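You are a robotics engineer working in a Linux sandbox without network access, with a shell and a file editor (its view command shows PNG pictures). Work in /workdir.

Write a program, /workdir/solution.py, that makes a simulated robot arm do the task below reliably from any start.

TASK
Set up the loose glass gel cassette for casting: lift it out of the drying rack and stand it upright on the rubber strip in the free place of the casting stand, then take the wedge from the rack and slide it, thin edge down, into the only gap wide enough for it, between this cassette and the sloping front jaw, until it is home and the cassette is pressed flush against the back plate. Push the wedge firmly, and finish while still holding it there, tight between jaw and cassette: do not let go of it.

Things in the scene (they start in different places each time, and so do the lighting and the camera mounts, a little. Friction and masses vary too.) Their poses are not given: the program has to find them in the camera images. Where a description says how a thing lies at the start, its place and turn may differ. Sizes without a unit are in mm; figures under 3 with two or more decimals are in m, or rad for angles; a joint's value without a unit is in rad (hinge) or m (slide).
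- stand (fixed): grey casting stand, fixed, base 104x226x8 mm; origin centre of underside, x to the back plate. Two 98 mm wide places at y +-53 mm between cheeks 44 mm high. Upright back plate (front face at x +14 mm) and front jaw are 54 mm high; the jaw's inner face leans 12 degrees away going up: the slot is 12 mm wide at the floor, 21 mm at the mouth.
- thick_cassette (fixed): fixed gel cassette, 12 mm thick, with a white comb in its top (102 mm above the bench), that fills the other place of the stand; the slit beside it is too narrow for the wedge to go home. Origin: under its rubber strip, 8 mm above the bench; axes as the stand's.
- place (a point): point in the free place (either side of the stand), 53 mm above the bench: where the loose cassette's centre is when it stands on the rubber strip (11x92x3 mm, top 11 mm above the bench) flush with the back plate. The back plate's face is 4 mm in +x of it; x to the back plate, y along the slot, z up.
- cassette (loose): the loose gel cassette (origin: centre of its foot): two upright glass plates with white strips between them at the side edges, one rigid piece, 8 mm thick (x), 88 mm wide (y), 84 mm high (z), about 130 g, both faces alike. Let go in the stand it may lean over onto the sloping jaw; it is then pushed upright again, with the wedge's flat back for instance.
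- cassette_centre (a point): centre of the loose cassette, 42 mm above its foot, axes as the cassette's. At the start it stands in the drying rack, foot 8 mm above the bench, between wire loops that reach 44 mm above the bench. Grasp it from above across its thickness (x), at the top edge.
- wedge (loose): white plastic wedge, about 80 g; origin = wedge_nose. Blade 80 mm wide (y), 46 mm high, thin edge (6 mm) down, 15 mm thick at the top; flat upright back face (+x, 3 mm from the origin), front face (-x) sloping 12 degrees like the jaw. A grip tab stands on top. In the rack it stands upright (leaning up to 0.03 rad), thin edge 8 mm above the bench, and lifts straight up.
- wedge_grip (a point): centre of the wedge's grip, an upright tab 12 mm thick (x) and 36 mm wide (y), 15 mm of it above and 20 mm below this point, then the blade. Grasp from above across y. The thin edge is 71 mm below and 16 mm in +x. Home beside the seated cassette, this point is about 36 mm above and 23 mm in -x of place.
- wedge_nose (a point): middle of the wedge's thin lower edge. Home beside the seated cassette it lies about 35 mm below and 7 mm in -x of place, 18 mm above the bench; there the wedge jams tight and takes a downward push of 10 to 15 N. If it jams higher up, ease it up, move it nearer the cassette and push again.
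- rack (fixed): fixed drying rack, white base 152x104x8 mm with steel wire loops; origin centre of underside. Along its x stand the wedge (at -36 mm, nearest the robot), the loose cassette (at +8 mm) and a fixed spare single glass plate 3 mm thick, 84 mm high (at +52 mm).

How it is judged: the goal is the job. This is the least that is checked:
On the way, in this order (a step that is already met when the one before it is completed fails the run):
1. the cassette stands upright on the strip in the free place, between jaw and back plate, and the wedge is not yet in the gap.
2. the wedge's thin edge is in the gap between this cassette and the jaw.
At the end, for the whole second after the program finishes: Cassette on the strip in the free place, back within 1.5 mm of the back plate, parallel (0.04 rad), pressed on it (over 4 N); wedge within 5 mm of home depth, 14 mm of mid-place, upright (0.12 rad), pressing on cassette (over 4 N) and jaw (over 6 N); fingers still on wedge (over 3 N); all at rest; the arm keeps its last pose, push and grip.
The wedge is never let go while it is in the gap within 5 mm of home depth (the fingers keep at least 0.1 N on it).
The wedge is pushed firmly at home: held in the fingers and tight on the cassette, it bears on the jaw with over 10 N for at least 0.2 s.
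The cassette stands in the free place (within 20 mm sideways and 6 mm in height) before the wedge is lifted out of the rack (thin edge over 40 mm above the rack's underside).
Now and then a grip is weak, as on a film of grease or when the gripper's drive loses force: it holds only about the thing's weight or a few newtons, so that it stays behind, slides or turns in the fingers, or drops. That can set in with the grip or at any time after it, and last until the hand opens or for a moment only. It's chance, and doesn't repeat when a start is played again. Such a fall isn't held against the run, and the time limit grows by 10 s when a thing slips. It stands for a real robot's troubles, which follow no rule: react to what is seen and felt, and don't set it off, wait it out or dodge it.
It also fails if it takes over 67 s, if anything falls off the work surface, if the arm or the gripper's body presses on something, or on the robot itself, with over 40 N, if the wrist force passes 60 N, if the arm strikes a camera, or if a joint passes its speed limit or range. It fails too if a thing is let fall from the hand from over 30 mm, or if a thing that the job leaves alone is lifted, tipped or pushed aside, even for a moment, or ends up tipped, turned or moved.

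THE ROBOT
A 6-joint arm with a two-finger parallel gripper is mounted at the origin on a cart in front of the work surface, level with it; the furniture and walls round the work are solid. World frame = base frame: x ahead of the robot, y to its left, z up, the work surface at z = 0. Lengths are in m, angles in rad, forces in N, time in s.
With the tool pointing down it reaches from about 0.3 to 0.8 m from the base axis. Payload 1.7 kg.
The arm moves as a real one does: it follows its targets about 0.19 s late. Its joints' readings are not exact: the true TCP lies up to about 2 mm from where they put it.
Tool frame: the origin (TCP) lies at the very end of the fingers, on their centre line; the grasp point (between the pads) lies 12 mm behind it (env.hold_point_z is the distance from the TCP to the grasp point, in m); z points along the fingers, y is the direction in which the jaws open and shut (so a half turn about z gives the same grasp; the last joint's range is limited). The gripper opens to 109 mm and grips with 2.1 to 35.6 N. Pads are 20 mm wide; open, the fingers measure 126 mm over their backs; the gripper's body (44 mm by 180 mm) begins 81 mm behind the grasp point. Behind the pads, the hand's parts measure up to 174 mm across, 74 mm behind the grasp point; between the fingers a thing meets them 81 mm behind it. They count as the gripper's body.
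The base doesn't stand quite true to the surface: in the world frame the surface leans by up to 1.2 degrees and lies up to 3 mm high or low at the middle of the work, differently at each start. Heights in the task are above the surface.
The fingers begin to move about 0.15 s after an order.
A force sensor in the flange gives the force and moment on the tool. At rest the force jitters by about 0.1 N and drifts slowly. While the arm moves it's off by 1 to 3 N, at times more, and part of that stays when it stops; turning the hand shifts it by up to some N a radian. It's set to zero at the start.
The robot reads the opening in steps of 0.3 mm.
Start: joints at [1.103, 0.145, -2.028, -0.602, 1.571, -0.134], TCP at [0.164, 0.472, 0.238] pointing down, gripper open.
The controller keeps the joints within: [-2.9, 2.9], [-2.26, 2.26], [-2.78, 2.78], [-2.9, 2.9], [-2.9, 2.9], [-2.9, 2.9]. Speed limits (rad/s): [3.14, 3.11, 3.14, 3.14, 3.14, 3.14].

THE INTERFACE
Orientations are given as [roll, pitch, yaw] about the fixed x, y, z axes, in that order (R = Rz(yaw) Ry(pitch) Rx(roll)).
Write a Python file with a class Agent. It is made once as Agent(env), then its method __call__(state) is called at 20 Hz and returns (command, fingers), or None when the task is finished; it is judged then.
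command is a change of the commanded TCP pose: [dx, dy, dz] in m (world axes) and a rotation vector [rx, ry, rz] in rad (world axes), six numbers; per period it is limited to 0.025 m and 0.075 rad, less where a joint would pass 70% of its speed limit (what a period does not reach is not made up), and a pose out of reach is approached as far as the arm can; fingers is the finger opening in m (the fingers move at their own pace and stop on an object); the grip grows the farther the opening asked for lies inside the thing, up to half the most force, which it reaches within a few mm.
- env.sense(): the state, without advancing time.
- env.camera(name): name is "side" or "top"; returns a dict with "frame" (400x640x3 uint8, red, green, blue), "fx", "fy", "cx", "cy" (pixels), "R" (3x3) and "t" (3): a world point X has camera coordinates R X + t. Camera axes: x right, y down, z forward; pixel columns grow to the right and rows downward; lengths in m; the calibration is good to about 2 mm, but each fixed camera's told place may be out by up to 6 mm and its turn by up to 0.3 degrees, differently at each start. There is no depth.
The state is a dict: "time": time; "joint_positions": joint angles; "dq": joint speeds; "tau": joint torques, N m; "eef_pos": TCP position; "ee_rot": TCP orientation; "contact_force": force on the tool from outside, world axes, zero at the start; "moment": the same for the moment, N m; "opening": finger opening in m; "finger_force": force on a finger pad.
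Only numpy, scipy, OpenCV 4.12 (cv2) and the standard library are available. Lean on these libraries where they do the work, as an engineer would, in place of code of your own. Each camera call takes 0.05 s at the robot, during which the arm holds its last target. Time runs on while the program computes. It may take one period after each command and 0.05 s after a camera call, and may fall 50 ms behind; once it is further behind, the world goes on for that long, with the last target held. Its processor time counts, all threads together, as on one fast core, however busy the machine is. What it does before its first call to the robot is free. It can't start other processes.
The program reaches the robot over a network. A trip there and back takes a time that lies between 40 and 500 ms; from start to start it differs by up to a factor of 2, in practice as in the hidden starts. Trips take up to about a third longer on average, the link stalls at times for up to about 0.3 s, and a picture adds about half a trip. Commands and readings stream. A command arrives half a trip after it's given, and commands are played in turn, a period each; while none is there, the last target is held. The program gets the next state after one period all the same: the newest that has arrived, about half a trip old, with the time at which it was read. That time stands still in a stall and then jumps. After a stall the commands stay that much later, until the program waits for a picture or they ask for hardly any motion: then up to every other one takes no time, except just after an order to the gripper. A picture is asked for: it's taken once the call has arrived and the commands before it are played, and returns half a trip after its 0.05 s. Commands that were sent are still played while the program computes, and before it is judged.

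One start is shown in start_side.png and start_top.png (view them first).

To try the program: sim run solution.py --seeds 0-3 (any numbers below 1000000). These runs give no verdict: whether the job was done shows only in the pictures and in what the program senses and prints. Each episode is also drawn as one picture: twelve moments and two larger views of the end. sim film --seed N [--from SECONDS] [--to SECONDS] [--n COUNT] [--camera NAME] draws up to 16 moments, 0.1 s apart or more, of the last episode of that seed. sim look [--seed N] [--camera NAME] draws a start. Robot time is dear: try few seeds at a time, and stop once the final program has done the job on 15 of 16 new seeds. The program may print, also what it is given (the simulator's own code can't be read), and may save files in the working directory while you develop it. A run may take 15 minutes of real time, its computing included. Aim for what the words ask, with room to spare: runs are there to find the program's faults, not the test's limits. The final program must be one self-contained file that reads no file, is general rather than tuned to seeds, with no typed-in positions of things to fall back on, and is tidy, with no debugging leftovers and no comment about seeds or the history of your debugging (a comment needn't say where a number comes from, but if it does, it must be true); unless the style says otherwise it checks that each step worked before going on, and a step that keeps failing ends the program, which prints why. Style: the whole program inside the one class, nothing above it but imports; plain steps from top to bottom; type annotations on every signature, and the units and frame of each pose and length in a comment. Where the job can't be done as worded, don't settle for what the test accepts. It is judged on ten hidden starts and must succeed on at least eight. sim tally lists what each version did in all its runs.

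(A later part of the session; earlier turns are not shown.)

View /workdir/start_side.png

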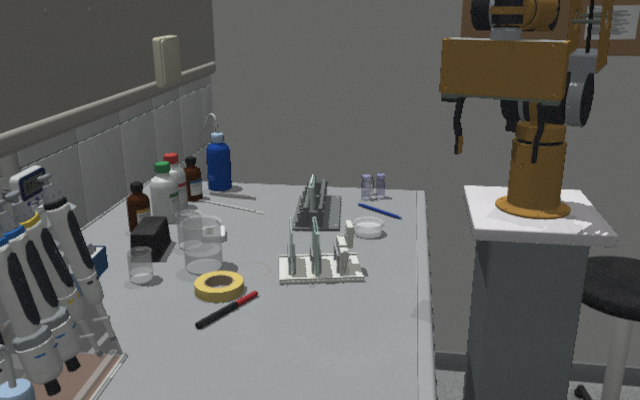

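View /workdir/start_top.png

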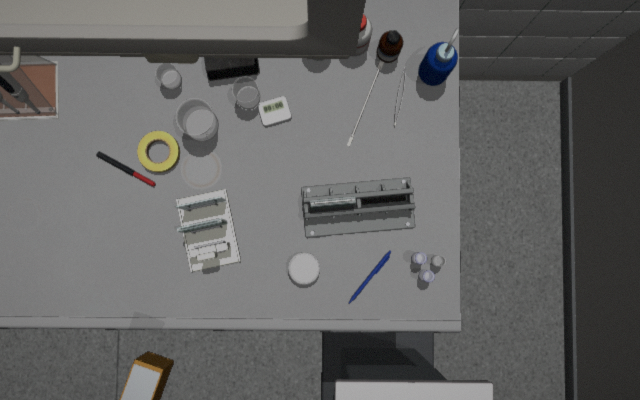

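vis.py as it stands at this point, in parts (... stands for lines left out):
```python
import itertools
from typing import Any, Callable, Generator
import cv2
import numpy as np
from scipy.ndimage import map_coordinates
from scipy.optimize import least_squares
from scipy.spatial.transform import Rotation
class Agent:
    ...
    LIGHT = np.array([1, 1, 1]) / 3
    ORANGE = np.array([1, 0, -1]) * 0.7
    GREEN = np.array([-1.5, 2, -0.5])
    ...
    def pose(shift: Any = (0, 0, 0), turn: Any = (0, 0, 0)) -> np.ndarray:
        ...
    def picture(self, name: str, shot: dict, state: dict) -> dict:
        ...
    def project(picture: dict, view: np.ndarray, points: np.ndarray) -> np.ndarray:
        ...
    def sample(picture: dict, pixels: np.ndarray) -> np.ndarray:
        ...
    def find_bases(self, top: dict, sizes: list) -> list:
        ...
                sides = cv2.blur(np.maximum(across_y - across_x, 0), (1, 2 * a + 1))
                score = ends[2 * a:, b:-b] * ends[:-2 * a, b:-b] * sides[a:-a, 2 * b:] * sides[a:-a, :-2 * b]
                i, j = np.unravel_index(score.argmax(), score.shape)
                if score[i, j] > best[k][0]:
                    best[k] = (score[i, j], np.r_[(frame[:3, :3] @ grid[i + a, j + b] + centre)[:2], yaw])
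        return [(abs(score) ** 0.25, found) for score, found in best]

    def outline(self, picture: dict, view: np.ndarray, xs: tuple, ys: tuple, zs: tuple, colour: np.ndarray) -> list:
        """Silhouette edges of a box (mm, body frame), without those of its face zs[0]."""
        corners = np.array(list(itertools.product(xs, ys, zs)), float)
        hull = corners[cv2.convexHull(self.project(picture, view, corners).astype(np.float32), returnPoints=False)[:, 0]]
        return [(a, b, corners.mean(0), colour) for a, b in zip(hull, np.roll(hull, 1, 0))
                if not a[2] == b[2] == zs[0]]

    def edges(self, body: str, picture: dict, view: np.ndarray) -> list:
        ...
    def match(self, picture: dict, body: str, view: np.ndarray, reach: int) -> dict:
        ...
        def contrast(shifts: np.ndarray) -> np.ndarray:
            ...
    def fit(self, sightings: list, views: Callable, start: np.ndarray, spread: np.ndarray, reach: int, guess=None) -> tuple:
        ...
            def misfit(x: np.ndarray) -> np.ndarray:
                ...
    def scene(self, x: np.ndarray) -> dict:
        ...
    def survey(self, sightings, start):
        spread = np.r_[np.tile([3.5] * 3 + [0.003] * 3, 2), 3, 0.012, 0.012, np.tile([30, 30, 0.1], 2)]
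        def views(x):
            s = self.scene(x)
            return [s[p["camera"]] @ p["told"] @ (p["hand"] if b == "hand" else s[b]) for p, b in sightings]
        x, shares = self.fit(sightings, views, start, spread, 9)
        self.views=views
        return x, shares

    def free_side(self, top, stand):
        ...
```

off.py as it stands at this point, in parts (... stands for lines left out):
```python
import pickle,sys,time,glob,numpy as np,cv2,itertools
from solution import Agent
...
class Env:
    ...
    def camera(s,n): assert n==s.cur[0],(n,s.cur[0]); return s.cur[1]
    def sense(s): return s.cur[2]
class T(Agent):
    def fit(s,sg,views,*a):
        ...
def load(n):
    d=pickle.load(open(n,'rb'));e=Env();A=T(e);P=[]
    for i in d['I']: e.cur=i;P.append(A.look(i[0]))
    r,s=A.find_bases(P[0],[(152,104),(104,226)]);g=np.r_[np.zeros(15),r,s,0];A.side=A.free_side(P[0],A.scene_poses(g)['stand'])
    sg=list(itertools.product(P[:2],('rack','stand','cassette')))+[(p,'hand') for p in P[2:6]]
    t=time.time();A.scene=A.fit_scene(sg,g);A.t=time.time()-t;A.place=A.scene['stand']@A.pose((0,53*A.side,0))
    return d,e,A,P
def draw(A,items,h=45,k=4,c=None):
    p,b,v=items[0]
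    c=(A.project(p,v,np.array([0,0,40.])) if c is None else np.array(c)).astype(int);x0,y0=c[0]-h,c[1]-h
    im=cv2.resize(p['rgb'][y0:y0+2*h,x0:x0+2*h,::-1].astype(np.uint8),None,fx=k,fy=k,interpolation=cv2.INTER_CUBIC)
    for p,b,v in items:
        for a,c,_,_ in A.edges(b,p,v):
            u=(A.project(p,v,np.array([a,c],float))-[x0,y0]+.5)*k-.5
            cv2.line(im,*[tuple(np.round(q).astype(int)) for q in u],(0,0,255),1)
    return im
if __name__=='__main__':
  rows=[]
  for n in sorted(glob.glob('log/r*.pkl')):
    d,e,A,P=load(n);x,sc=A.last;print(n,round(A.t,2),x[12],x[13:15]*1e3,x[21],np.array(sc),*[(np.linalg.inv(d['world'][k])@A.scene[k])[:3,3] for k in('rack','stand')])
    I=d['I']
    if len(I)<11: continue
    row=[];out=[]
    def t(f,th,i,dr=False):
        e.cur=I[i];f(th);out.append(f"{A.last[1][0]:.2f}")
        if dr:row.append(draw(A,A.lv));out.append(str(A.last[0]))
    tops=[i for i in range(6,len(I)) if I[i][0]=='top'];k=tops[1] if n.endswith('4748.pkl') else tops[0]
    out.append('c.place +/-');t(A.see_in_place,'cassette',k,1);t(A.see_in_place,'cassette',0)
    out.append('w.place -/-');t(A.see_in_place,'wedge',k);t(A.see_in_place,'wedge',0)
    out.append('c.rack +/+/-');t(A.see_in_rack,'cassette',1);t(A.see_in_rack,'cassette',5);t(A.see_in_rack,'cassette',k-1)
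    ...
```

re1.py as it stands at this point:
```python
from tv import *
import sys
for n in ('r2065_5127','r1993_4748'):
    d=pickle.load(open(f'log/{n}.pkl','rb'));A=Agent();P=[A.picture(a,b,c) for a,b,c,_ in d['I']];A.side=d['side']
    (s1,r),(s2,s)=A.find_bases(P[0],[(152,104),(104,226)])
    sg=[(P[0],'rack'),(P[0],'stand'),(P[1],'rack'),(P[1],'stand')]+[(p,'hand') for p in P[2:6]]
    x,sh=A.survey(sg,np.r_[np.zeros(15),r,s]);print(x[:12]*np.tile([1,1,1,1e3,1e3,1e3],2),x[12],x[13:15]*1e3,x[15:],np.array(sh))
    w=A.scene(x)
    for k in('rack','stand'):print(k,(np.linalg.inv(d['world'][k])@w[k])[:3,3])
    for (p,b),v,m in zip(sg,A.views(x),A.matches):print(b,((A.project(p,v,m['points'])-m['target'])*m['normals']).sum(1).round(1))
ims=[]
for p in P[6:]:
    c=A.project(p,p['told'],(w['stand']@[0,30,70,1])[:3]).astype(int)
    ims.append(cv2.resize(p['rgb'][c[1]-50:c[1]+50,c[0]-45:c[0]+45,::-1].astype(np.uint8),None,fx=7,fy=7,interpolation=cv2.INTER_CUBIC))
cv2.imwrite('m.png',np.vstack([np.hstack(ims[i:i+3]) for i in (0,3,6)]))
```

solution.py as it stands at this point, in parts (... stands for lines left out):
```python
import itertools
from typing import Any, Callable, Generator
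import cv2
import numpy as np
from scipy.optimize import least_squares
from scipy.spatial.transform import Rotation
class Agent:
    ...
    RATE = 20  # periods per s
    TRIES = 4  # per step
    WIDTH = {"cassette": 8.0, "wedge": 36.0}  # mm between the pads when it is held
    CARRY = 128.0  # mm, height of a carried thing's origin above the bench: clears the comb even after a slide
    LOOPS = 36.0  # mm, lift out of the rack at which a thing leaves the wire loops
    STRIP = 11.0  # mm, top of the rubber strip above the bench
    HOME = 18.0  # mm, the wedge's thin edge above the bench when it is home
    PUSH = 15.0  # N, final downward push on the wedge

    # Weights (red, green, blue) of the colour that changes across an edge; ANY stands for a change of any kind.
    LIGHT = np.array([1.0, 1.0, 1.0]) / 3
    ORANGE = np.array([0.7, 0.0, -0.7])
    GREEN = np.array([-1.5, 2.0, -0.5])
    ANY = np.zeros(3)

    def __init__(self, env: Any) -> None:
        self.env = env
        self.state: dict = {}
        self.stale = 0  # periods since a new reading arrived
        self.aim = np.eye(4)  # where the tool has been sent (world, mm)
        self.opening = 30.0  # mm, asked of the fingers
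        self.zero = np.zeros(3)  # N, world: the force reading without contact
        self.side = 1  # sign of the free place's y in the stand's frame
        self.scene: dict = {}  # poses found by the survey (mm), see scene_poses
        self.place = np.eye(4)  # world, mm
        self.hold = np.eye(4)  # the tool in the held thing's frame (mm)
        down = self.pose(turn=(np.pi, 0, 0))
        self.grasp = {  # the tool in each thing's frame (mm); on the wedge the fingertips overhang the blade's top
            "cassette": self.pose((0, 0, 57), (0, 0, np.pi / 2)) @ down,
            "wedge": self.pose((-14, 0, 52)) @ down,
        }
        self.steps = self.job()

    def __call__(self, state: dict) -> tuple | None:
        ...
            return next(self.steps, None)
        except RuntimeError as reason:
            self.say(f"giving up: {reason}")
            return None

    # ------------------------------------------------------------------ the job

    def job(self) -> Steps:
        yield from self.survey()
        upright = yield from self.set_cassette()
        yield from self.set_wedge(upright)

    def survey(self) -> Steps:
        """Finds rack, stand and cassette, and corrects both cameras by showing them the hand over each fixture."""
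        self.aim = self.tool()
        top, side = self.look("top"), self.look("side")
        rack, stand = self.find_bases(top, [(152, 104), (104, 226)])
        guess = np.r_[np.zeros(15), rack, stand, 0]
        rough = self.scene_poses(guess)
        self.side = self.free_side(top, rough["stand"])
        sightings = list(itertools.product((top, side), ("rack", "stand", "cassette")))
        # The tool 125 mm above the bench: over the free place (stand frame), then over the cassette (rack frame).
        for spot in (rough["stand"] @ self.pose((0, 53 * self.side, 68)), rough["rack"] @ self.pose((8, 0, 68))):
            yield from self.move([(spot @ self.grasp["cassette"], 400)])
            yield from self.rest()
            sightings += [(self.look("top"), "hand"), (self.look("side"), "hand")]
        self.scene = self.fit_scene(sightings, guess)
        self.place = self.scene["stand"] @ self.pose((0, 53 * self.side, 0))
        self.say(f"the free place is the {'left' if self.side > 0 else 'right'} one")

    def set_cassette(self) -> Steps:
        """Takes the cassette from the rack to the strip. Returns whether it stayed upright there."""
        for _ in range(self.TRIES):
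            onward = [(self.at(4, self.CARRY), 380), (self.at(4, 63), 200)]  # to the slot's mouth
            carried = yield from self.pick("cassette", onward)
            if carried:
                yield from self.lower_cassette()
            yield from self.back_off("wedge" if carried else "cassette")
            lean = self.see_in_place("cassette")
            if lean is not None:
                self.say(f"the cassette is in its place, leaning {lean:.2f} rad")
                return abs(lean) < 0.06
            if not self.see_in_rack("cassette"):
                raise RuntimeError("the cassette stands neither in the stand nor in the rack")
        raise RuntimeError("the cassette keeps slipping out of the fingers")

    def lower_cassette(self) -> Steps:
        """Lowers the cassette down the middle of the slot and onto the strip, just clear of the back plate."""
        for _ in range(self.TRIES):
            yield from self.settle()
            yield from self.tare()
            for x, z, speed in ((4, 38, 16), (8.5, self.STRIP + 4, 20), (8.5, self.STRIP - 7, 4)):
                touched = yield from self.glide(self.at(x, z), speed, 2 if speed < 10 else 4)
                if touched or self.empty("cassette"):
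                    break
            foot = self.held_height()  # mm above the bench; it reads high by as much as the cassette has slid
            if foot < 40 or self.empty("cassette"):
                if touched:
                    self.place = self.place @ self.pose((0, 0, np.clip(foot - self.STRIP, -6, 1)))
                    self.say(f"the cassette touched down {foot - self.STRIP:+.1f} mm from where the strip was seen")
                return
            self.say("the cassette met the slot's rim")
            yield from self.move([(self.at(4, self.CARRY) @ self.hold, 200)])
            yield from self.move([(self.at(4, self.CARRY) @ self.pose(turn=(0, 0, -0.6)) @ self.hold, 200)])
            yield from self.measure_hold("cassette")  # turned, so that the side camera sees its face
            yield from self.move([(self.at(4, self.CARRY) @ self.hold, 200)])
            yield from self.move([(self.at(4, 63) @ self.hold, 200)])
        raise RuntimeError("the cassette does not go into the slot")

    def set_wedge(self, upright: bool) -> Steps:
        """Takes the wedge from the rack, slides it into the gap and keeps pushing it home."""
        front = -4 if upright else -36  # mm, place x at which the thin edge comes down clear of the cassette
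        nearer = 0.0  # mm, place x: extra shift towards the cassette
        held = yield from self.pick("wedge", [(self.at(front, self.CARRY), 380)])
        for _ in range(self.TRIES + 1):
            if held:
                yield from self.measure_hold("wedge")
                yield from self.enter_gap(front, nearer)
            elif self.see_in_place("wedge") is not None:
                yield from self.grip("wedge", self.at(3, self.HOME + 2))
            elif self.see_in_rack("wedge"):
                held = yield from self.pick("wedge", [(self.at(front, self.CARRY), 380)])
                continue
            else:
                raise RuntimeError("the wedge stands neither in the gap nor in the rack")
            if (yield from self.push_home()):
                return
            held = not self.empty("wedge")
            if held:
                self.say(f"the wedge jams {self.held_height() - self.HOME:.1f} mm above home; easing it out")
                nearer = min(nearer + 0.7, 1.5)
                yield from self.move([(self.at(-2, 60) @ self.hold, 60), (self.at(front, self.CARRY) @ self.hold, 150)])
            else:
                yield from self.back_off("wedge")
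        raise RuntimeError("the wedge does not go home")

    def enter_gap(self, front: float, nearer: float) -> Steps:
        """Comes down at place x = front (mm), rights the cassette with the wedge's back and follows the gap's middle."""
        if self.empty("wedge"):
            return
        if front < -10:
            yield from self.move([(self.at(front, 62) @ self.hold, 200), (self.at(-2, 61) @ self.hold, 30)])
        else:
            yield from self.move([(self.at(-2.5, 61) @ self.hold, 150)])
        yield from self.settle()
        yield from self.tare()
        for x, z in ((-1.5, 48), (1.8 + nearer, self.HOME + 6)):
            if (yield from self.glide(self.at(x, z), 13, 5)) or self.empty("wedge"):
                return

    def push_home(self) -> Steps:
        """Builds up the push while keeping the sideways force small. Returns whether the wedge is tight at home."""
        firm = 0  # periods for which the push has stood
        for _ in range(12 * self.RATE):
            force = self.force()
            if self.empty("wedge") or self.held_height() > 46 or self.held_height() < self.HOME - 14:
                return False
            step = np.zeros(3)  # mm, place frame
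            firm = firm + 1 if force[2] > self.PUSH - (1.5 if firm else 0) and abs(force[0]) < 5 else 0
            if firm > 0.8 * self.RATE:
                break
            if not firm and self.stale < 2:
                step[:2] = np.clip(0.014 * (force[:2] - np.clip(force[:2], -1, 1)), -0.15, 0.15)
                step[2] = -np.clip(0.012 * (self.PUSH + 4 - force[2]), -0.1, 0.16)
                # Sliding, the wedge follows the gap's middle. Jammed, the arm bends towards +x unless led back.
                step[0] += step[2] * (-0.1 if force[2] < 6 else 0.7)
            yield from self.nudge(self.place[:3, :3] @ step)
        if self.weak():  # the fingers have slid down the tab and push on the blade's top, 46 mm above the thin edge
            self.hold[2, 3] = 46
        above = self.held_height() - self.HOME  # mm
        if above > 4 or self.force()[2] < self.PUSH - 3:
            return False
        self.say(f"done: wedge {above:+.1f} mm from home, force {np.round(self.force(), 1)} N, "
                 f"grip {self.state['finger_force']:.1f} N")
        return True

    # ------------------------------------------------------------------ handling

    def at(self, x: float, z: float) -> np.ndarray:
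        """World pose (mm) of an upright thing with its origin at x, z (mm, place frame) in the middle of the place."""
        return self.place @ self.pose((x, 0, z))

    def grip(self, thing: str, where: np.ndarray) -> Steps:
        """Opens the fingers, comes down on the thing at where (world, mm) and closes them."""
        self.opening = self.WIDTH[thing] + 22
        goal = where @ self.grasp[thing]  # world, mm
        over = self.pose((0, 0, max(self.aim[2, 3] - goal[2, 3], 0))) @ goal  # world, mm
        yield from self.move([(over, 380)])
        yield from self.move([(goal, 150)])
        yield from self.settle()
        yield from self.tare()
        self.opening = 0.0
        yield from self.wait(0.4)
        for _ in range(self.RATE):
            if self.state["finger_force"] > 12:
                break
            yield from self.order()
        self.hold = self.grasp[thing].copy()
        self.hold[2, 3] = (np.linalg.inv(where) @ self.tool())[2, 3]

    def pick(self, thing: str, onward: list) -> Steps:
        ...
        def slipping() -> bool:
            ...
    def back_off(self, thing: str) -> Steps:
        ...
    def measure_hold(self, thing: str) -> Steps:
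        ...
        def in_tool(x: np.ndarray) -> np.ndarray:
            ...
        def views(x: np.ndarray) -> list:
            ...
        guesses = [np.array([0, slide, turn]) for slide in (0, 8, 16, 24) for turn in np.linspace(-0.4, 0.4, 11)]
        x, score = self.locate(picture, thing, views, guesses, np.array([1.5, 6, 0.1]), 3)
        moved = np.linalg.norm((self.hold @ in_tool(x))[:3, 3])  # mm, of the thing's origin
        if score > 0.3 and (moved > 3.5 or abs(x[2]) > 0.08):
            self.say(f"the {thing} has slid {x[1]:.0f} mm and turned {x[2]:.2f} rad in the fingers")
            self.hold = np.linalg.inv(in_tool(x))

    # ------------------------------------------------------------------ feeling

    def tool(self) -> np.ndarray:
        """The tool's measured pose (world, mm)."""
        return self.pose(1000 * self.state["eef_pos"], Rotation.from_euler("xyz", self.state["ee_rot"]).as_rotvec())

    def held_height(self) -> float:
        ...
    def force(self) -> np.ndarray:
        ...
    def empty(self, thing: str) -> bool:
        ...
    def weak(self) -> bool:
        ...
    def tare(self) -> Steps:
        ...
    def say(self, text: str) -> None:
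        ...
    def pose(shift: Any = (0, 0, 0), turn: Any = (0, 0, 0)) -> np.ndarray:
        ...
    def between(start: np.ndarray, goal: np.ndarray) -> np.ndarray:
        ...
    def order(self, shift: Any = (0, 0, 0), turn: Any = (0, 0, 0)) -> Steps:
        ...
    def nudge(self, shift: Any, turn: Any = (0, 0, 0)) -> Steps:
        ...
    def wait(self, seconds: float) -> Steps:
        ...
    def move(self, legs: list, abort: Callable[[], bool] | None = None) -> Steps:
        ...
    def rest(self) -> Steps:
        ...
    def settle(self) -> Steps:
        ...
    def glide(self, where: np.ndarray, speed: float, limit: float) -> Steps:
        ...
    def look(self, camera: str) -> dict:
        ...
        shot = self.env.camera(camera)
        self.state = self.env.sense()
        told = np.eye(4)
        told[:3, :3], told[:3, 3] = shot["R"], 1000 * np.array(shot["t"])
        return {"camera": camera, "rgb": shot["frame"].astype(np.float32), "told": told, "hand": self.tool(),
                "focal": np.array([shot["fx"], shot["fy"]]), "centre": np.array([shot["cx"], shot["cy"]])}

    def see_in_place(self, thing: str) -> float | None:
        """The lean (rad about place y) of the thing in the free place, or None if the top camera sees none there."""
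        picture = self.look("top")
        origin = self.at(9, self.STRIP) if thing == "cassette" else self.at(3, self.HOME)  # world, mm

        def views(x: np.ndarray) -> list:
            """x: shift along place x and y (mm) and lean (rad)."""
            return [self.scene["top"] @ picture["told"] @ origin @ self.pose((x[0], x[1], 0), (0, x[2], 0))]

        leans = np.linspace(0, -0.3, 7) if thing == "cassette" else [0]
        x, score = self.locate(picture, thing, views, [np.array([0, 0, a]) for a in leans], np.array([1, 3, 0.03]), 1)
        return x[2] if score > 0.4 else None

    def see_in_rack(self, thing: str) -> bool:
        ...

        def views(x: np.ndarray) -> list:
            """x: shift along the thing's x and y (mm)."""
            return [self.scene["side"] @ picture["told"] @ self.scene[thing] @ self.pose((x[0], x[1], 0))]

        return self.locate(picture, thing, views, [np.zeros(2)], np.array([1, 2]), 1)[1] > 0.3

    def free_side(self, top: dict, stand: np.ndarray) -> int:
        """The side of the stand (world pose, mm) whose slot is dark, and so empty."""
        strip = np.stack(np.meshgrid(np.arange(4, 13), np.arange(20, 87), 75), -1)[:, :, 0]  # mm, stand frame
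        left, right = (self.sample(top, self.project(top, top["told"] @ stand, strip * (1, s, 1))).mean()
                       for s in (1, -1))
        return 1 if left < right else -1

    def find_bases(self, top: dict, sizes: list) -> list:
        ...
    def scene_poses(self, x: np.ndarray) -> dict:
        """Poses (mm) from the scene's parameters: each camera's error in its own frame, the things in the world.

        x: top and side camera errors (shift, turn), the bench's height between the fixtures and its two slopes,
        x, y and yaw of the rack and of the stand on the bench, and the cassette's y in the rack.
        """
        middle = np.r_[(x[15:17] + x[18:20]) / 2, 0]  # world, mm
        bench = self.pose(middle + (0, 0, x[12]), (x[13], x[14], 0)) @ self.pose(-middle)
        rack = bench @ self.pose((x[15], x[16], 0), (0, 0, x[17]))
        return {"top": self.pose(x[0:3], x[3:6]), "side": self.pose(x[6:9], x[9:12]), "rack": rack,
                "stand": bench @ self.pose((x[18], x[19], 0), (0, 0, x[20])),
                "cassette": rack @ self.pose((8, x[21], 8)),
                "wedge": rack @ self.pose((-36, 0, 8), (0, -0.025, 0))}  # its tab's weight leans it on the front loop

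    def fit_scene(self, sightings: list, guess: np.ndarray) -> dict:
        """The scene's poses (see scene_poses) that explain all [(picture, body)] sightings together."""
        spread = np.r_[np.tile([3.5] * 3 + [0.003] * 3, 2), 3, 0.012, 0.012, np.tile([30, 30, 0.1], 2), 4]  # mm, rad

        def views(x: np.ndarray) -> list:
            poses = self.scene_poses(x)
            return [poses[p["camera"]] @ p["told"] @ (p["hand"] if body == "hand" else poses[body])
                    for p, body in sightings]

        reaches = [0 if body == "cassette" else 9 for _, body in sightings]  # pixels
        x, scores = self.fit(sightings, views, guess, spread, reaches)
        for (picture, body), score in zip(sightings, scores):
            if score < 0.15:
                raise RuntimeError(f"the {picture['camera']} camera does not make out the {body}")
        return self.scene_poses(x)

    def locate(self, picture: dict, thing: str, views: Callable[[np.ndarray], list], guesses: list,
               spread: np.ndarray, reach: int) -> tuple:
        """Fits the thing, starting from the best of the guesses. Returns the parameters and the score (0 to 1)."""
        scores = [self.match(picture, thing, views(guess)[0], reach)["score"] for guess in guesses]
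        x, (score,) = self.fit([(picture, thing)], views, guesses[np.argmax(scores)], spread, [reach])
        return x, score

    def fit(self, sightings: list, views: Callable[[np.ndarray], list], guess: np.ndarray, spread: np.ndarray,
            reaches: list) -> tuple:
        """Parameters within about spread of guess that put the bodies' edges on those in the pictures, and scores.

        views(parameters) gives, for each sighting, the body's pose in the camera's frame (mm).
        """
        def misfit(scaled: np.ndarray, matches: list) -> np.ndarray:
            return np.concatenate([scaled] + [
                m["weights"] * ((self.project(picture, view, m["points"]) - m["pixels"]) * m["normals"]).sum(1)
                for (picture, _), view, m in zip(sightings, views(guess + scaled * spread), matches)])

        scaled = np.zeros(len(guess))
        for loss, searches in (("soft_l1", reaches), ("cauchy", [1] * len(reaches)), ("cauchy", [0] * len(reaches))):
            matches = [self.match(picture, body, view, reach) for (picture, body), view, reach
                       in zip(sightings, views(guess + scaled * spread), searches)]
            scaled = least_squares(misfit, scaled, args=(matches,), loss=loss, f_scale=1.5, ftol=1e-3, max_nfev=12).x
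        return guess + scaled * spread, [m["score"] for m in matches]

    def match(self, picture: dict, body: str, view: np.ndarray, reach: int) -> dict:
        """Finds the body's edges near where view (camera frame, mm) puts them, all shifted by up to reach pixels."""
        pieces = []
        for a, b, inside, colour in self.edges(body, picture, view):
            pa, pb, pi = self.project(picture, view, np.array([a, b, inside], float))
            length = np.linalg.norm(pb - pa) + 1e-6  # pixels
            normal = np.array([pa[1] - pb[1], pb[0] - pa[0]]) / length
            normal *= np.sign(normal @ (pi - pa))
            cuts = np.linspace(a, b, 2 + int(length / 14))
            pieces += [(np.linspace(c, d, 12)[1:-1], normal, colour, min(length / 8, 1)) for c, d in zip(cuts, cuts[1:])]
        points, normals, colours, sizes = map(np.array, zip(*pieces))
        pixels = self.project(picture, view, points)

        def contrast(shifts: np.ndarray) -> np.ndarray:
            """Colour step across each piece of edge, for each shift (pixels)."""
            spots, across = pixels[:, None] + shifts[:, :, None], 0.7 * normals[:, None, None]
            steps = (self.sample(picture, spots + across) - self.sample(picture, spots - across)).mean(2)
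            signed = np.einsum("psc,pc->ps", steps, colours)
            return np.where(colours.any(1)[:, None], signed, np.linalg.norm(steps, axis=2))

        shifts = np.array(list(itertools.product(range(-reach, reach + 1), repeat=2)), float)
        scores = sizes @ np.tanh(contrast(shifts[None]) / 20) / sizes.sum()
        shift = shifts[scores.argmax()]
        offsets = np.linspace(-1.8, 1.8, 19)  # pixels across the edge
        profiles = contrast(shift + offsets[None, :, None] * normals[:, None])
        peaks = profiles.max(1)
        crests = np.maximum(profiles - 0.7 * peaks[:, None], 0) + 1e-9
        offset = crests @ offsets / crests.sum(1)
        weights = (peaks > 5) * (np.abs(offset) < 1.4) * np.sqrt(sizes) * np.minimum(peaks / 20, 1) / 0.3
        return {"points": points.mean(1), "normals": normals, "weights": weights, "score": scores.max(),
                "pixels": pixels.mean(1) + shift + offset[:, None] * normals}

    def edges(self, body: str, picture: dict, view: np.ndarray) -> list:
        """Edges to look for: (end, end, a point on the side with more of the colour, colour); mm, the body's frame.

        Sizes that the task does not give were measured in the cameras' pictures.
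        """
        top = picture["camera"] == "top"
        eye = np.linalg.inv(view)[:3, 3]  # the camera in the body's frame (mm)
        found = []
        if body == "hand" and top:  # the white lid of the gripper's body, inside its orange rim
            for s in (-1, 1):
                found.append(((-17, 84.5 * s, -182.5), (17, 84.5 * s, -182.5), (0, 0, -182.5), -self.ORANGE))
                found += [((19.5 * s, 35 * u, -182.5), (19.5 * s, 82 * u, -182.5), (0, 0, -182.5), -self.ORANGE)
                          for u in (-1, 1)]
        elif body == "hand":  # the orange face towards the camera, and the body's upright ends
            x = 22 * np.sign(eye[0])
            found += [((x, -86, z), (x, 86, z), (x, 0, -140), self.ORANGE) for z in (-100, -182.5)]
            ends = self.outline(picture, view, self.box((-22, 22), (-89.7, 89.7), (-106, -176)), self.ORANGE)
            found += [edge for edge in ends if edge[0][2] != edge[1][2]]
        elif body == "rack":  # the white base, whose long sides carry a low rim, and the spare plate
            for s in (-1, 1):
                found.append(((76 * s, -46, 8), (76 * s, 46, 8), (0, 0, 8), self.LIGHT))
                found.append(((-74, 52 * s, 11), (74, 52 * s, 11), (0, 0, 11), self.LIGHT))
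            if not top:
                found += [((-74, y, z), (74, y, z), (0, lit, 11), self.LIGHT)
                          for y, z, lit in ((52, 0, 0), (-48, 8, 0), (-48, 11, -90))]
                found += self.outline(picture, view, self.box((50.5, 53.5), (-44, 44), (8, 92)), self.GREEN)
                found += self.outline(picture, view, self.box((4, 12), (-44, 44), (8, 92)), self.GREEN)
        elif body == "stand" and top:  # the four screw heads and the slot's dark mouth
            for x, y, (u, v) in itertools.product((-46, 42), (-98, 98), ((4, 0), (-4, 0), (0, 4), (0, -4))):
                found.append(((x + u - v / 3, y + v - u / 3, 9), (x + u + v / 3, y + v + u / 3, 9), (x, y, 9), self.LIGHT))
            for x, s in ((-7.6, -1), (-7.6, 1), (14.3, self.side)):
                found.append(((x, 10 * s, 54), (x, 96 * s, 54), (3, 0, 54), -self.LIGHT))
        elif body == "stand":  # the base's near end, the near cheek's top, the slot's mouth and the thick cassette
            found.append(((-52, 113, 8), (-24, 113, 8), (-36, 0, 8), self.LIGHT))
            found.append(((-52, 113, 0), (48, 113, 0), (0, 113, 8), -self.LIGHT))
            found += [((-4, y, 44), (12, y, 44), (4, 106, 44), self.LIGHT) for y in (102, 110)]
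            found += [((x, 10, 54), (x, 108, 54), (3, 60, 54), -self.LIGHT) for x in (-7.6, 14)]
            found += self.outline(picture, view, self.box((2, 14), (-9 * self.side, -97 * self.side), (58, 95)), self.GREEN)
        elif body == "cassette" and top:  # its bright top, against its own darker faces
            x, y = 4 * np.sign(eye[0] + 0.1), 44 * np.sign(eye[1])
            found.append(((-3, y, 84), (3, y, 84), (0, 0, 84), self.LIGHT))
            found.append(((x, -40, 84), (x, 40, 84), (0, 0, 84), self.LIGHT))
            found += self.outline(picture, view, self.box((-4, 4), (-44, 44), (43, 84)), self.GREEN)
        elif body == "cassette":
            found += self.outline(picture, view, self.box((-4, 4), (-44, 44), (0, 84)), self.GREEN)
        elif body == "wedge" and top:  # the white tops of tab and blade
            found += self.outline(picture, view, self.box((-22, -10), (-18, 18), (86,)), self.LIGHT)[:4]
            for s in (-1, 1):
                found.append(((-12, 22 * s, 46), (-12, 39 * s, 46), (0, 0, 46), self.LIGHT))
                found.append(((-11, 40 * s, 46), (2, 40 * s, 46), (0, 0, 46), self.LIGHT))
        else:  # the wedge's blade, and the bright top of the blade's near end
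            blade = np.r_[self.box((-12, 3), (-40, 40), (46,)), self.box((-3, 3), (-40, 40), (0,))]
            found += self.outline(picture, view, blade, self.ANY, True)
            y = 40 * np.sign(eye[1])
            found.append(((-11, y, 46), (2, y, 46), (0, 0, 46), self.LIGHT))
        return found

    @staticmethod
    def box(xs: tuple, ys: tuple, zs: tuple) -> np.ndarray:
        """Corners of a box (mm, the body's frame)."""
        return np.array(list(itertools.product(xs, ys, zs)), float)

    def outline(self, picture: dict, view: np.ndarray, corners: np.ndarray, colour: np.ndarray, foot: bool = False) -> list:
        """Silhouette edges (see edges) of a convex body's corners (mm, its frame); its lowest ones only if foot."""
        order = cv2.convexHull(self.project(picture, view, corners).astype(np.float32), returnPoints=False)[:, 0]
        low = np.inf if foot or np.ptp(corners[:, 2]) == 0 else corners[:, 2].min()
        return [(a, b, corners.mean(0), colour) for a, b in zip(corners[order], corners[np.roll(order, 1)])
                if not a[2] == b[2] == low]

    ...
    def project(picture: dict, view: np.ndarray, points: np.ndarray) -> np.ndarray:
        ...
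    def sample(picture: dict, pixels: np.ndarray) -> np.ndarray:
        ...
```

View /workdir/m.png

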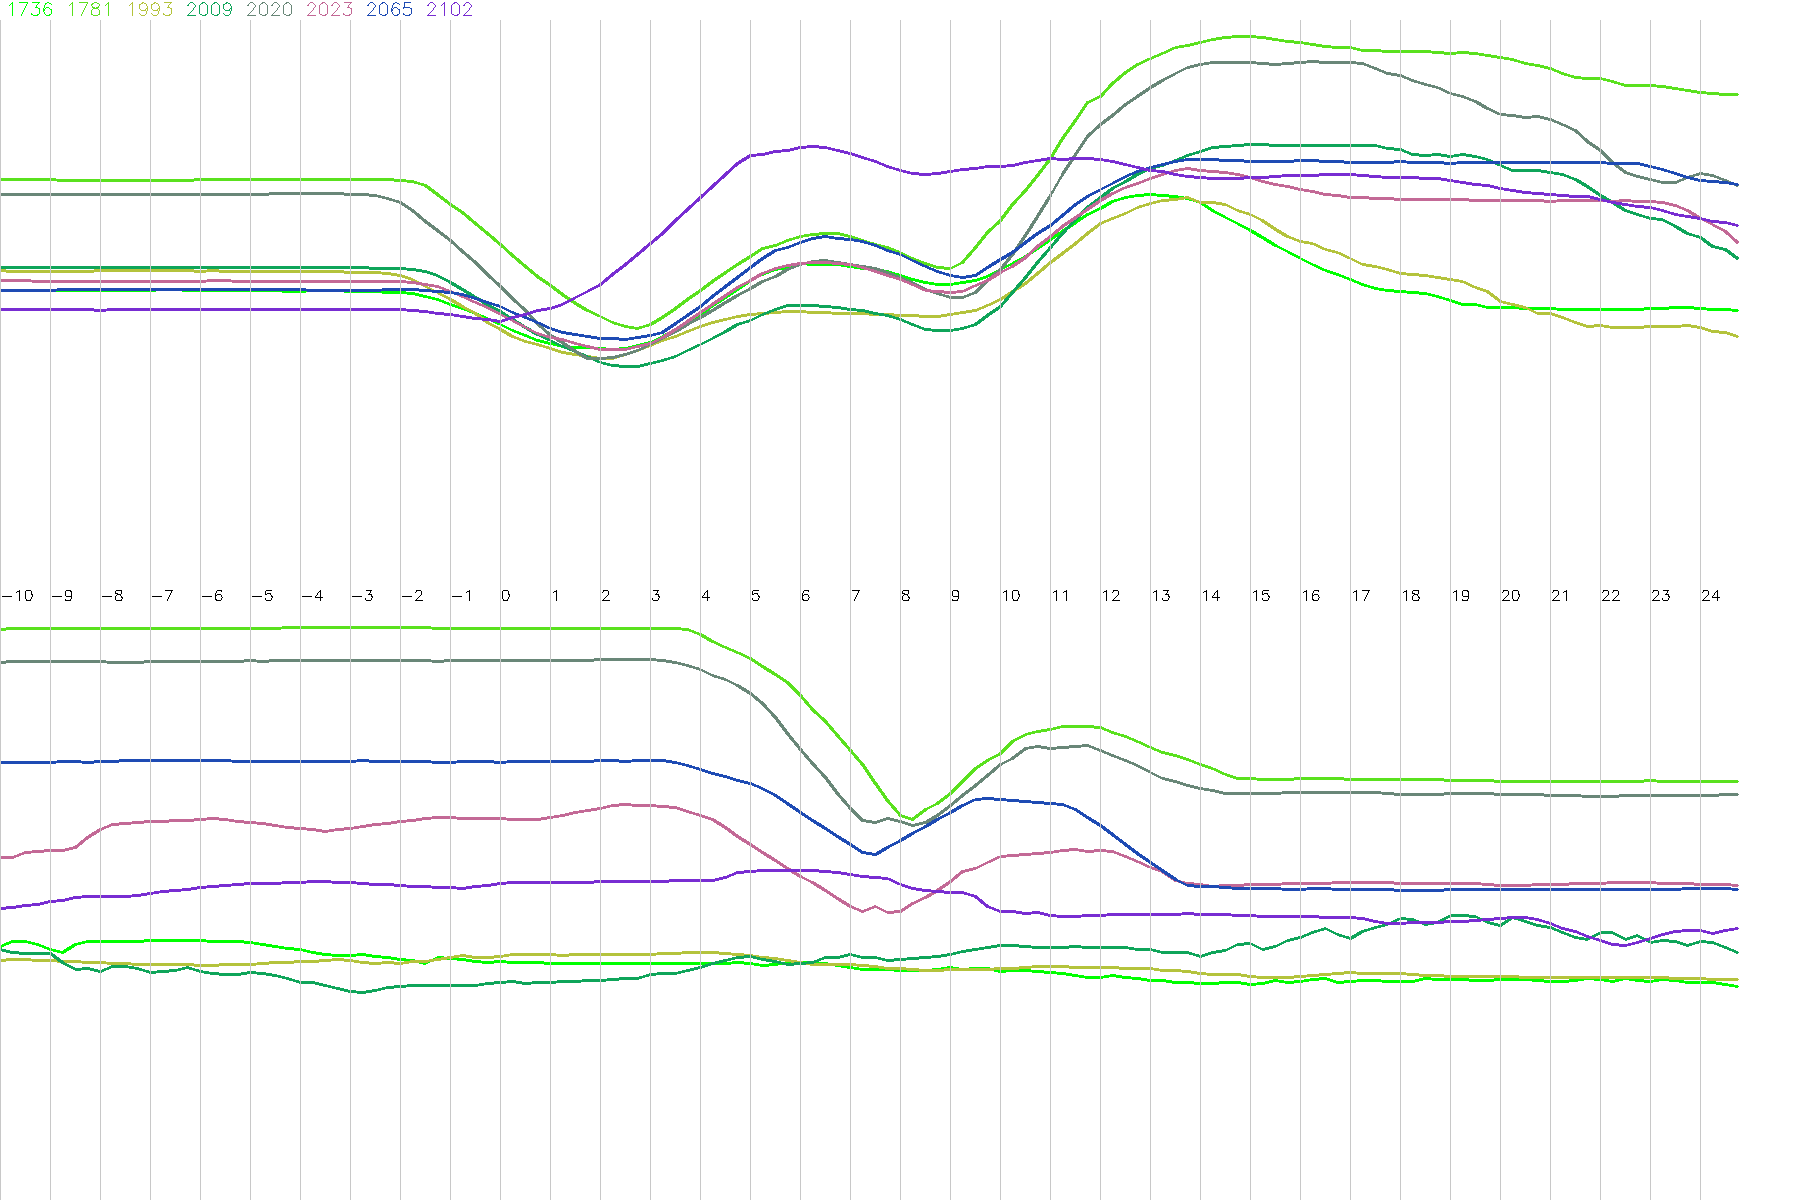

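```bash
cd /workdir; python3 - <<'E'
s=open('solution.py').read()
def rep(a,b,cnt=1):
    global s
    assert a in s,a
    s=s.replace(a,b) if cnt==0 else s.replace(a,b,cnt)
def sect(a,b,new):
    global s
    i=s.index(a);j=s.index(b,i);s=s[:i]+new+s[j:]
rep("; ANY stands for a change of any kind.",".")
rep("    ANY = np.zeros(3)\n","")
rep("        self.place = np.eye(4)  # world, mm\n","        self.place = np.eye(4)  # world, mm\n        self.first: dict = {}  # each camera's picture of the untouched scene\n")
sect("    def job(self)","    def push_home",'''    def job(self) -> Steps:
        yield from self.survey()
        upright = yield from self.set_cassette()
        yield from self.set_wedge(upright)

    def survey(self) -> Steps:
        """Finds rack, stand and cassette, and corrects both cameras by showing them the hand over each fixture."""
        self.aim = self.tool()
        self.first = {"top": self.look("top"), "side": self.look("side")}
        guess = np.r_[np.zeros(15), *self.find_bases(self.first["top"], [(152, 104), (104, 226)])]
        rough = self.scene_poses(guess)
        self.side = self.free_side(self.first["top"], rough["stand"])
        sightings = list(itertools.product(self.first.values(), ("rack", "stand")))
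        # The tool 125 mm above the bench: over the free place (stand frame), then over the cassette (rack frame).
        for spot in (rough["stand"] @ self.pose((0, 53 * self.side, 68)), rough["rack"] @ self.pose((8, 0, 68))):
            yield from self.move([(spot @ self.grasp["cassette"], 400)])
            yield from self.rest()
            sightings += [(self.look("top"), "hand"), (self.look("side"), "hand")]
        self.scene = self.fit_scene(sightings, guess)
        self.place = self.scene["stand"] @ self.pose((0, 53 * self.side, 0))
        if not self.find_cassette(list(self.first.values())):
            raise RuntimeError("no cassette is seen in the rack")
        self.say(f"the free place is the {'left' if self.side > 0 else 'right'} one")

    def set_cassette(self) -> Steps:
        """Takes the cassette from the rack to the strip. Returns whether it stayed upright there."""
        for _ in range(self.TRIES):
            carried = yield from self.pick("cassette", [(self.at(4, self.CARRY), 380), (self.at(4, 63), 200)])
            landed = carried and (yield from self.lower_cassette())
            yield from self.back_off("wedge" if landed else "cassette")
            top = self.look("top")
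            at_back, at_jaw = self.brightening(top, 9, 12.5, 54), self.brightening(top, -6, -1, 54)
            if landed or max(at_back, at_jaw) > 1.35:
                upright = at_back > 1.5 and at_jaw < 1.2
                self.say(f"the cassette is in its place, {'upright' if upright else 'leaning on the jaw'}")
                return upright
            if not self.find_cassette([self.look("side")]):
                raise RuntimeError("the cassette stands neither in the stand nor in the rack")
        raise RuntimeError("the cassette keeps slipping out of the fingers")

    def lower_cassette(self) -> Steps:
        """Lowers the cassette down the slot's middle, then just clear of the back plate. Returns whether it landed."""
        for _ in range(self.TRIES):
            yield from self.settle()
            yield from self.tare()
            # Its foot's x and z (mm, place frame), speed (mm/s) and the force that stops it (N).
            for x, z, speed, limit in ((4, 38, 16, 4), (8.5, self.STRIP + 4, 20, 4), (8.5, self.STRIP - 7, 4, 2)):
                if self.empty("cassette"):
                    return False
                touched = yield from self.glide(self.at(x, z), speed, limit)
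                if touched:
                    break
            if not touched:
                self.say("the strip was not felt")
                return False
            above = self.held_height() - self.STRIP  # mm; a cassette that has slid in the fingers lands this much early
            if above < 29:
                self.place = self.place @ self.pose((0, 0, np.clip(above, -6, 1)))
                self.say(f"the cassette touched down {above:+.1f} mm from where the strip was seen")
                return True
            self.say("the cassette met the slot's rim")
            yield from self.measure_hold("cassette", 4)
            yield from self.move([(self.at(4, 63) @ self.hold, 200)])
        raise RuntimeError("the cassette does not go into the slot")

    def set_wedge(self, upright: bool) -> Steps:
        """Takes the wedge from the rack, slides it into the gap and keeps pushing it home."""
        front = -8 if upright else -36  # mm, place x at which the thin edge comes down clear of the cassette
        nearer = 0.0  # mm, place x: extra shift towards the cassette
        held = yield from self.pick("wedge", [(self.at(front, self.CARRY), 380)])
        for _ in range(self.TRIES + 1):
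            if held:
                yield from self.enter_gap(front, nearer)
            else:
                self.say("the wedge is out of the fingers; looking for it")
                yield from self.back_off("wedge")
                if self.brightening(self.look("top"), -7, 1, 64) < 1.8:
                    held = yield from self.pick("wedge", [(self.at(front, self.CARRY), 380)], wary=True)
                    continue
                yield from self.grip("wedge", self.at(3, self.HOME + 2), wary=True)
            if (yield from self.push_home()):
                return
            held = not self.empty("wedge")
            if held:
                self.say(f"the wedge stops {self.held_height() - self.HOME:+.1f} mm from home; easing it out")
                nearer = min(nearer + 0.7, 1.5)
                yield from self.measure_hold("wedge", front)
        raise RuntimeError("the wedge does not go home")

    def enter_gap(self, front: float, nearer: float) -> Steps:
        """Comes down at place x = front (mm), rights the cassette with the wedge's back and follows the gap's middle."""
        if front < -20:
            yield from self.move([(self.at(front, 62) @ self.hold, 200), (self.at(-2, 61) @ self.hold, 30)])
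        else:
            yield from self.move([(self.at(-2.5, 61) @ self.hold, 120)])
        yield from self.settle()
        yield from self.tare()
        for x, z in ((-1.5, 48), (1.8 + nearer, self.HOME + 6)):  # its thin edge (mm, place frame)
            if self.empty("wedge") or (yield from self.glide(self.at(x, z), 13, 5)):
                return

''')
sect("    def grip(self","    # ------------------------------------------------------------------ feeling",'''    def grip(self, thing: str, where: np.ndarray, wary: bool = False) -> Steps:
        """Comes down on the thing at where (world, mm), feeling its way if wary, and closes the fingers."""
        self.opening = self.WIDTH[thing] + 22
        self.hold = self.grasp[thing].copy()
        goal = where @ self.hold  # world, mm
        yield from self.move([(self.pose((0, 0, max(self.aim[2, 3] - goal[2, 3], 0))) @ goal, 380)])
        if wary:
            yield from self.move([(self.pose((0, 0, 40)) @ goal, 150)])
            yield from self.rest()
            yield from self.tare()
            if (yield from self.glide(where, 18, 5)):
                yield from self.move([(self.pose((0, 0, 40)) @ goal, 150)])
                raise RuntimeError(f"the {thing} lies in the fingers' way, where they cannot grasp it")
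        else:
            yield from self.move([(goal, 150)])
        yield from self.settle()
        yield from self.tare()
        self.opening = 0.0
        yield from self.wait(0.4)
        for _ in range(self.RATE):
            if not self.weak():
                break
            yield from self.order()
        if self.empty(thing):
            raise RuntimeError(f"the {thing} is not where it can be grasped")
        self.hold[2, 3] = (np.linalg.inv(where) @ self.tool())[2, 3]

    def pick(self, thing: str, onward: list, wary: bool = False) -> Steps:
        """Lifts the thing out of the rack and carries it on through [(its world pose in mm, mm/s)].

        A grip that is weak while the thing is still between the loops is made anew. Returns whether it is still held.
        """
        where = self.scene[thing]  # world, mm
        lifted = self.pose(self.scene["rack"][:3, 2] * (self.CARRY - 8)) @ where  # world, mm

        def slipping() -> bool:
            in_loops = (self.aim - where @ self.hold)[2, 3] < self.LOOPS
            return self.empty(thing) or (self.weak() and in_loops)

        for _ in range(self.TRIES):
            yield from self.grip(thing, where, wary)
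            legs = [(goal @ self.hold, speed) for goal, speed in [(lifted, 200)] + onward]
            if (yield from self.move(legs, slipping)):
                return True
            yield from self.rest()
            if self.empty(thing):
                self.say(f"the {thing} slipped out of the fingers")
                return False
            self.say(f"the grip on the {thing} is weak; setting it back to grip anew")
            yield from self.tare()
            yield from self.glide(where, 15, 4)
            self.opening, wary = self.WIDTH[thing] + 22, False
            yield from self.wait(0.5)
        raise RuntimeError(f"no firm grip on the {thing}")

    def back_off(self, thing: str) -> Steps:
        """Opens the fingers, rises, and waits over the thing's spot in the rack, leaving both cameras a clear view."""
        self.opening = 1000 * self.state["opening"] + 18
        yield from self.wait(0.4)
        goal = self.pose((0, 0, 72)) @ self.scene[thing] @ self.grasp[thing]  # world, mm
        up = self.pose((0, 0, max(goal[2, 3] - self.aim[2, 3], 0))) @ self.aim  # world, mm
        yield from self.move([(up, 200), (goal, 380)])
        self.opening = self.WIDTH[thing] + 22
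        yield from self.rest()

    def measure_hold(self, thing: str, x: float) -> Steps:
        """Raises the thing to see how it has slid and turned in the fingers; ends with it upright over place x (mm)."""
        high = self.at(x, self.CARRY + 45)  # world, mm: there the side camera has only the wall behind it
        sight = high[:3, 3] - np.linalg.inv(self.first["side"]["told"])[:3, 3]  # world, mm
        edge_on = np.arctan2(sight[0], -sight[1]) - np.arctan2(high[1, 0], high[0, 0])  # rad about z
        shown = high @ self.pose(turn=(0, 0, edge_on - (0.8 if thing == "cassette" else 0.25)))  # world, mm
        yield from self.move([(self.pose((0, 0, 12)) @ self.aim, 40), (self.at(x, self.CARRY) @ self.hold, 150),
                              (shown @ self.hold, 150)])
        yield from self.rest()
        if not self.empty(thing):
            self.hold = self.see_hold(thing, self.look("side"))
        yield from self.move([(self.at(x, self.CARRY) @ self.hold, 150)])

''')
sect("    def see_in_place","    def free_side",'''    def brightening(self, top: dict, x_from: float, x_to: float, z: float) -> float:
        """How many times brighter than at the start a band along the free place (x, z in mm, place frame) is."""
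        def band(picture: dict, xs: tuple, height: float) -> float:
            points = np.stack(np.meshgrid(np.linspace(*xs, 5), np.linspace(-36, 36, 30), height), -1)[:, :, 0]
            view = self.scene["top"] @ picture["told"] @ self.place
            return self.sample(picture, self.project(picture, view, points)).mean()

        # The back plate's top (x 17 to 22 mm) shows how the light there has changed.
        now, before = (band(p, (x_from, x_to), z) / band(p, (17, 22), 54) for p in (top, self.first["top"]))
        return now / before

    def find_cassette(self, pictures: list) -> bool:
        """Whether the pictures show the cassette standing in the rack; if so its pose in the scene is updated."""
        def shifted(x: np.ndarray) -> np.ndarray:
            return self.scene["cassette"] @ self.pose((x[0], x[1], 0))  # world, mm

        def views(x: np.ndarray) -> list:
            return [self.scene[p["camera"]] @ p["told"] @ shifted(x) for p in pictures]

        spread = np.array([0.5, 3 if len(pictures) > 1 else 0.3])  # mm; y shows well only from the top
        x, scores = self.fit([(p, "cassette") for p in pictures], views, np.zeros(2), spread, 2)
        if min(scores) < 0.2:
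            return False
        self.scene["cassette"] = shifted(x)
        return True

    def see_hold(self, thing: str, side: dict) -> np.ndarray:
        """The tool in the held thing's frame (mm): the slide and turn whose silhouette best covers what is new."""
        before = self.first["side"]["rgb"]
        gain = np.median(side["rgb"][::4, ::4] / (before[::4, ::4] + 0.01))
        change = np.linalg.norm(cv2.GaussianBlur(side["rgb"] - gain * before, (0, 0), 0.6), axis=2)
        evidence = np.clip(change, 2, 7) - 3.6
        view = self.scene["side"] @ side["told"] @ side["hand"]  # the tool in the camera's frame, mm

        def covered(corners: np.ndarray, frame: np.ndarray) -> np.ndarray:
            """Pixel mask of a convex body's corners (mm, in a frame given in the tool's)."""
            hull = cv2.convexHull(np.round(16 * self.project(side, view @ frame, corners)).astype(np.int32))
            return cv2.fillConvexPoly(np.zeros(evidence.shape, np.uint8), hull, 1, shift=4)

        for s in (-1, 1):  # the fingers (tool frame, mm) hide what is behind them
            finger = self.box((-11, 11), (s * self.WIDTH[thing] / 2, s * (self.WIDTH[thing] / 2 + 14)), (1, -100))
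            evidence[covered(finger, np.eye(4)) > 0] = 0
        if thing == "cassette":
            corners = self.box((-3.3, 3.3), (-43.3, 43.3), (0.7, 83.3))  # mm, its frame, less the mask's half pixel
        else:
            corners = np.r_[self.box((-11.3, 2.3), (-40, 40), (45.3,)), self.box((-2.3, 2.3), (-40, 40), (0.7,))]
        pads = self.pose((0, 0, -1000 * self.env.hold_point_z))  # tool frame, mm

        def in_tool(x: tuple) -> np.ndarray:
            """The thing in the tool's frame (mm) after a slide along tool x and z (mm) and a turn about the pads."""
            return pads @ self.pose((x[0], 0, x[1]), (0, x[2], 0)) @ np.linalg.inv(self.grasp[thing] @ pads)

        def score(x: tuple) -> float:
            mask = covered(corners, in_tool(x))
            return cv2.mean(evidence, mask)[0] * cv2.countNonZero(mask) - 2 * x[0] ** 2

        best = max(itertools.product([0], range(-6, 28, 3), np.linspace(-0.45, 0.45, 19)), key=score)
        for steps in ((2, 2, 0.04), (1, 1, 0.02), (1, 1, 0.01)):
            best = max(best + np.array(list(itertools.product((-1, 0, 1), repeat=3))) * steps, key=score)
        self.say(f"the {thing} has slid {best[1]:.0f} mm and turned {best[2]:.2f} rad in the fingers")
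        return np.linalg.inv(in_tool(best))

''')
rep("x, y and yaw of the rack and of the stand on the bench, and the cassette's y in the rack.","and x, y and yaw of the rack and of the stand on the bench.")
rep("self.pose((8, x[21], 8))","self.pose((8, 0, 8))")
rep("np.tile([30, 30, 0.1], 2), 4]","np.tile([30, 30, 0.1], 2)]")
rep('''        reaches = [0 if body == "cassette" else 9 for _, body in sightings]  # pixels
        x, scores = self.fit(sightings, views, guess, spread, reaches)''','''        x, scores = self.fit(sightings, views, guess, spread, 9)''')
sect("    def locate(","    def match(",'''    def fit(self, sightings: list, views: Callable[[np.ndarray], list], guess: np.ndarray, spread: np.ndarray,
            reach: int) -> tuple:
        """Parameters within about spread of guess that put the bodies' edges on those in the pictures, and scores.

        views(parameters) gives, for each sighting, the body's pose in the camera's frame (mm).
        At first a body may be up to reach pixels from where the guess puts it.
        """
        def misfit(scaled: np.ndarray, matches: list, tolerance: float) -> np.ndarray:
            errors = np.concatenate([
                m["weights"] * ((self.project(picture, view, m["points"]) - m["pixels"]) * m["normals"]).sum(1)
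                for (picture, _), view, m in zip(sightings, views(guess + scaled * spread), matches)])
            return np.r_[scaled, np.sign(errors) * tolerance * np.sqrt(np.log1p((errors / tolerance) ** 2))]

        scaled = np.zeros(len(guess))
        for search, tolerance in ((reach, 6.0), (1, 1.5), (0, 1.5)):
            matches = [self.match(picture, body, view, search)
                       for (picture, body), view in zip(sightings, views(guess + scaled * spread))]
            scaled = least_squares(misfit, scaled, args=(matches, tolerance), ftol=1e-4, max_nfev=15).x
        return guess + scaled * spread, [m["score"] for m in matches]

''')
rep('''            signed = np.einsum("psc,pc->ps", steps, colours)
            return np.where(colours.any(1)[:, None], signed, np.linalg.norm(steps, axis=2))
''','''            return np.einsum("psc,pc->ps", steps, colours)
''')
sect('''        elif body == "rack":''','''        elif body == "stand" and top''','''        elif body == "rack" and top:  # the white base, whose long sides carry a low rim
            for s in (-1, 1):
                found.append(((76 * s, -46, 8), (76 * s, 46, 8), (0, 0, 8), self.LIGHT))
                found.append(((-74, 52 * s, 11), (74, 52 * s, 11), (0, 0, 11), self.LIGHT))
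        elif body == "rack":  # the base's ends, the stripes of its near and far sides, and the two glass things
            found += [((x, -46, 8), (x, 46, 8), (0, 0, 8), self.LIGHT) for x in (-76, 76)]
            for y, z, lighter in ((52, 0, -1), (52, 3.8, 1), (52, 11, 1), (-48, 7.6, -1), (-48, 11, 1), (-52, 12.5, -1)):
                found.append(((-74, y, z), (74, y, z), (0, y, z + lighter), self.LIGHT))
            for xs in ((50.5, 53.5), (4, 12)):
                found += self.outline(picture, view, self.box(xs, (-44, 44), (8, 92)), self.GREEN)
''')
sect('''        elif body == "cassette" and top''','''        return found''','''        else:  # the cassette's green outline and, from above, where its bright top ends
            found += self.outline(picture, view, self.box((-4, 4), (-44, 44), (0, 84)), self.GREEN)
            if top:
                y = 44 * np.sign(eye[1])
                found.append(((-3, y, 84), (3, y, 84), (0, 0, 84), self.LIGHT))
''')
rep(", colour: np.ndarray, foot: bool = False)",", colour: np.ndarray)")
rep("of a convex body's corners (mm, its frame); its lowest ones only if foot.","of a box's corners (mm, the body's frame), without those of its foot.")
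rep("        low = np.inf if foot or np.ptp(corners[:, 2]) == 0 else corners[:, 2].min()\n","")
rep("== b[2] == low]","== b[2] == corners[0, 2]]")
open('solution.py','w').write(s)
E
python3 - <<'E'
s=open('/workdir/off.py').read()
i=s.index("if __name__")
s=s[:i].replace("np.r_[np.zeros(15),r,s,0]","np.r_[np.zeros(15),r,s]").replace(",'cassette')))","))) ").replace("    return d,e,A,P","    A.first={'top':P[0],'side':P[1]};A.sv=A.last;A.slv=A.lv;A.ok=A.find_cassette(P[:2])\n    return d,e,A,P")+'''if __name__=='__main__':
  for n in sorted(glob.glob('log/r*.pkl')):
    d,e,A,P=load(n);x,sc=A.sv;print(n,round(A.t,2),round(x[12],1),x[13:15]*1e3,np.array(sc),*[(np.linalg.inv(d['world'][k])@A.scene[k])[:3,3] for k in('rack','stand')],A.last[0],np.array(A.last[1]))
    if len(P)<11 or len(sys.argv)<2: continue
    tops=[i for i in range(6,len(P)) if P[i]['camera']=='top'];k=tops[1] if n.endswith('4748.pkl') else tops[0]
    print('   ',np.array([A.brightening(P[k],*b) for b in((9,12.5,54),(-6,-1,54),(-7,1,64))]))
    t=time.time();A.see_hold('wedge',P[-5 if n.endswith('4748.pkl') else -4]);print('    ',round(time.time()-t,2))
'''
open('/workdir/off.py','w').write(s)
E
OMP_NUM_THREADS=1 python3 off.py 1
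```

```text
log/r1736_4953.pkl 0.14 0.9 [ 2.88 13.39] [0.78 0.96 0.52 0.6  0.49 0.87 0.81 0.86] [0.3  0.09 0.25] [-0.06  0.08  0.04] [0.29 0.79] [0.22 0.42]
    [1.81 0.88 0.93]
 52.8 s  the wedge has slid -3 mm and turned 0.11 rad in the fingers
     0.05
log/r1781_4852.pkl 0.14 1.2 [ 15.54 -10.74] [0.93 0.97 0.72 0.67 0.72 0.75 0.44 0.78] [-0.05 -0.03  0.34] [-0.05  0.21  0.24] [0.09 2.01] [0.38 0.5 ]
    [2.24 0.89 1.03]
 39.9 s  the wedge has slid 2 mm and turned 0.09 rad in the fingers
     0.05
log/r1993_4748.pkl 0.13 -1.2 [-2.67 19.12] [0.73 0.95 0.52 0.64 0.46 0.88 0.86 0.85] [0.12 0.06 6.7 ] [-0.17  0.3   6.94] [ 0.74 -0.54] [0.64 0.49]
    [2.35 0.84 0.93]
 47.3 s  the wedge has slid -4 mm and turned 0.04 rad in the fingers
     0.04
log/r2009_4882.pkl 0.14 -2.0 [  4.32 -15.05] [0.97 0.97 0.54 0.59 0.48 0.75 0.82 0.79] [-0.32 -0.09  0.23] [ 0.12 -0.09 -0.04] [ 0.15 -3.16] [0.6  0.42]
    [2.16 1.03 1.15]
 42.3 s  the wedge has slid -3 mm and turned 0.00 rad in the fingers
     0.05
log/r2020_4971.pkl 0.15 0.4 [16.73  0.83] [0.84 0.98 0.73 0.76 0.76 0.73 0.7  0.77] [-0.11  0.1   0.44] [-0.18  0.31  0.45] [-0.12 -0.61] [0.36 0.5 ]
    [2.32 1.01 1.06]
 38.2 s  the wedge has slid -2 mm and turned 0.03 rad in the fingers
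     0.05
log/r2023_5106.pkl 0.16 1.7 [-3.33 14.18] [0.81 0.99 0.6  0.48 0.49 0.76 0.8  0.78] [-0.34 -0.    0.55] [-0.08  0.15  0.27] [ 0.26 -3.45] [0.21 0.48]
    [3.19 0.99 1.05]
 39.6 s  the wedge has slid -8 mm and turned 0.09 rad in the fingers
     0.05
log/r2065_5127.pkl 0.15 2.7 [11.4   3.19] [0.97 0.97 0.68 0.66 0.79 0.82 0.7  0.86] [-0.32  0.08  6.64] [-0.11  0.    6.12] [0.14 2.75] [0.66 0.52]
log/r2102_4898.pkl 0.14 -2.0 [15.08 -4.18] [0.98 0.97 0.41 0.46 0.54 0.92 0.79 0.89] [-1.92 -0.58  5.01] [ 0.05 -0.29 -3.08] [ 0.5  -2.99] [0.58 0.53]
    [2.88 0.84 0.95]
 46.6 s  the wedge has slid -2 mm and turned 0.05 rad in the fingers
     0.05
```

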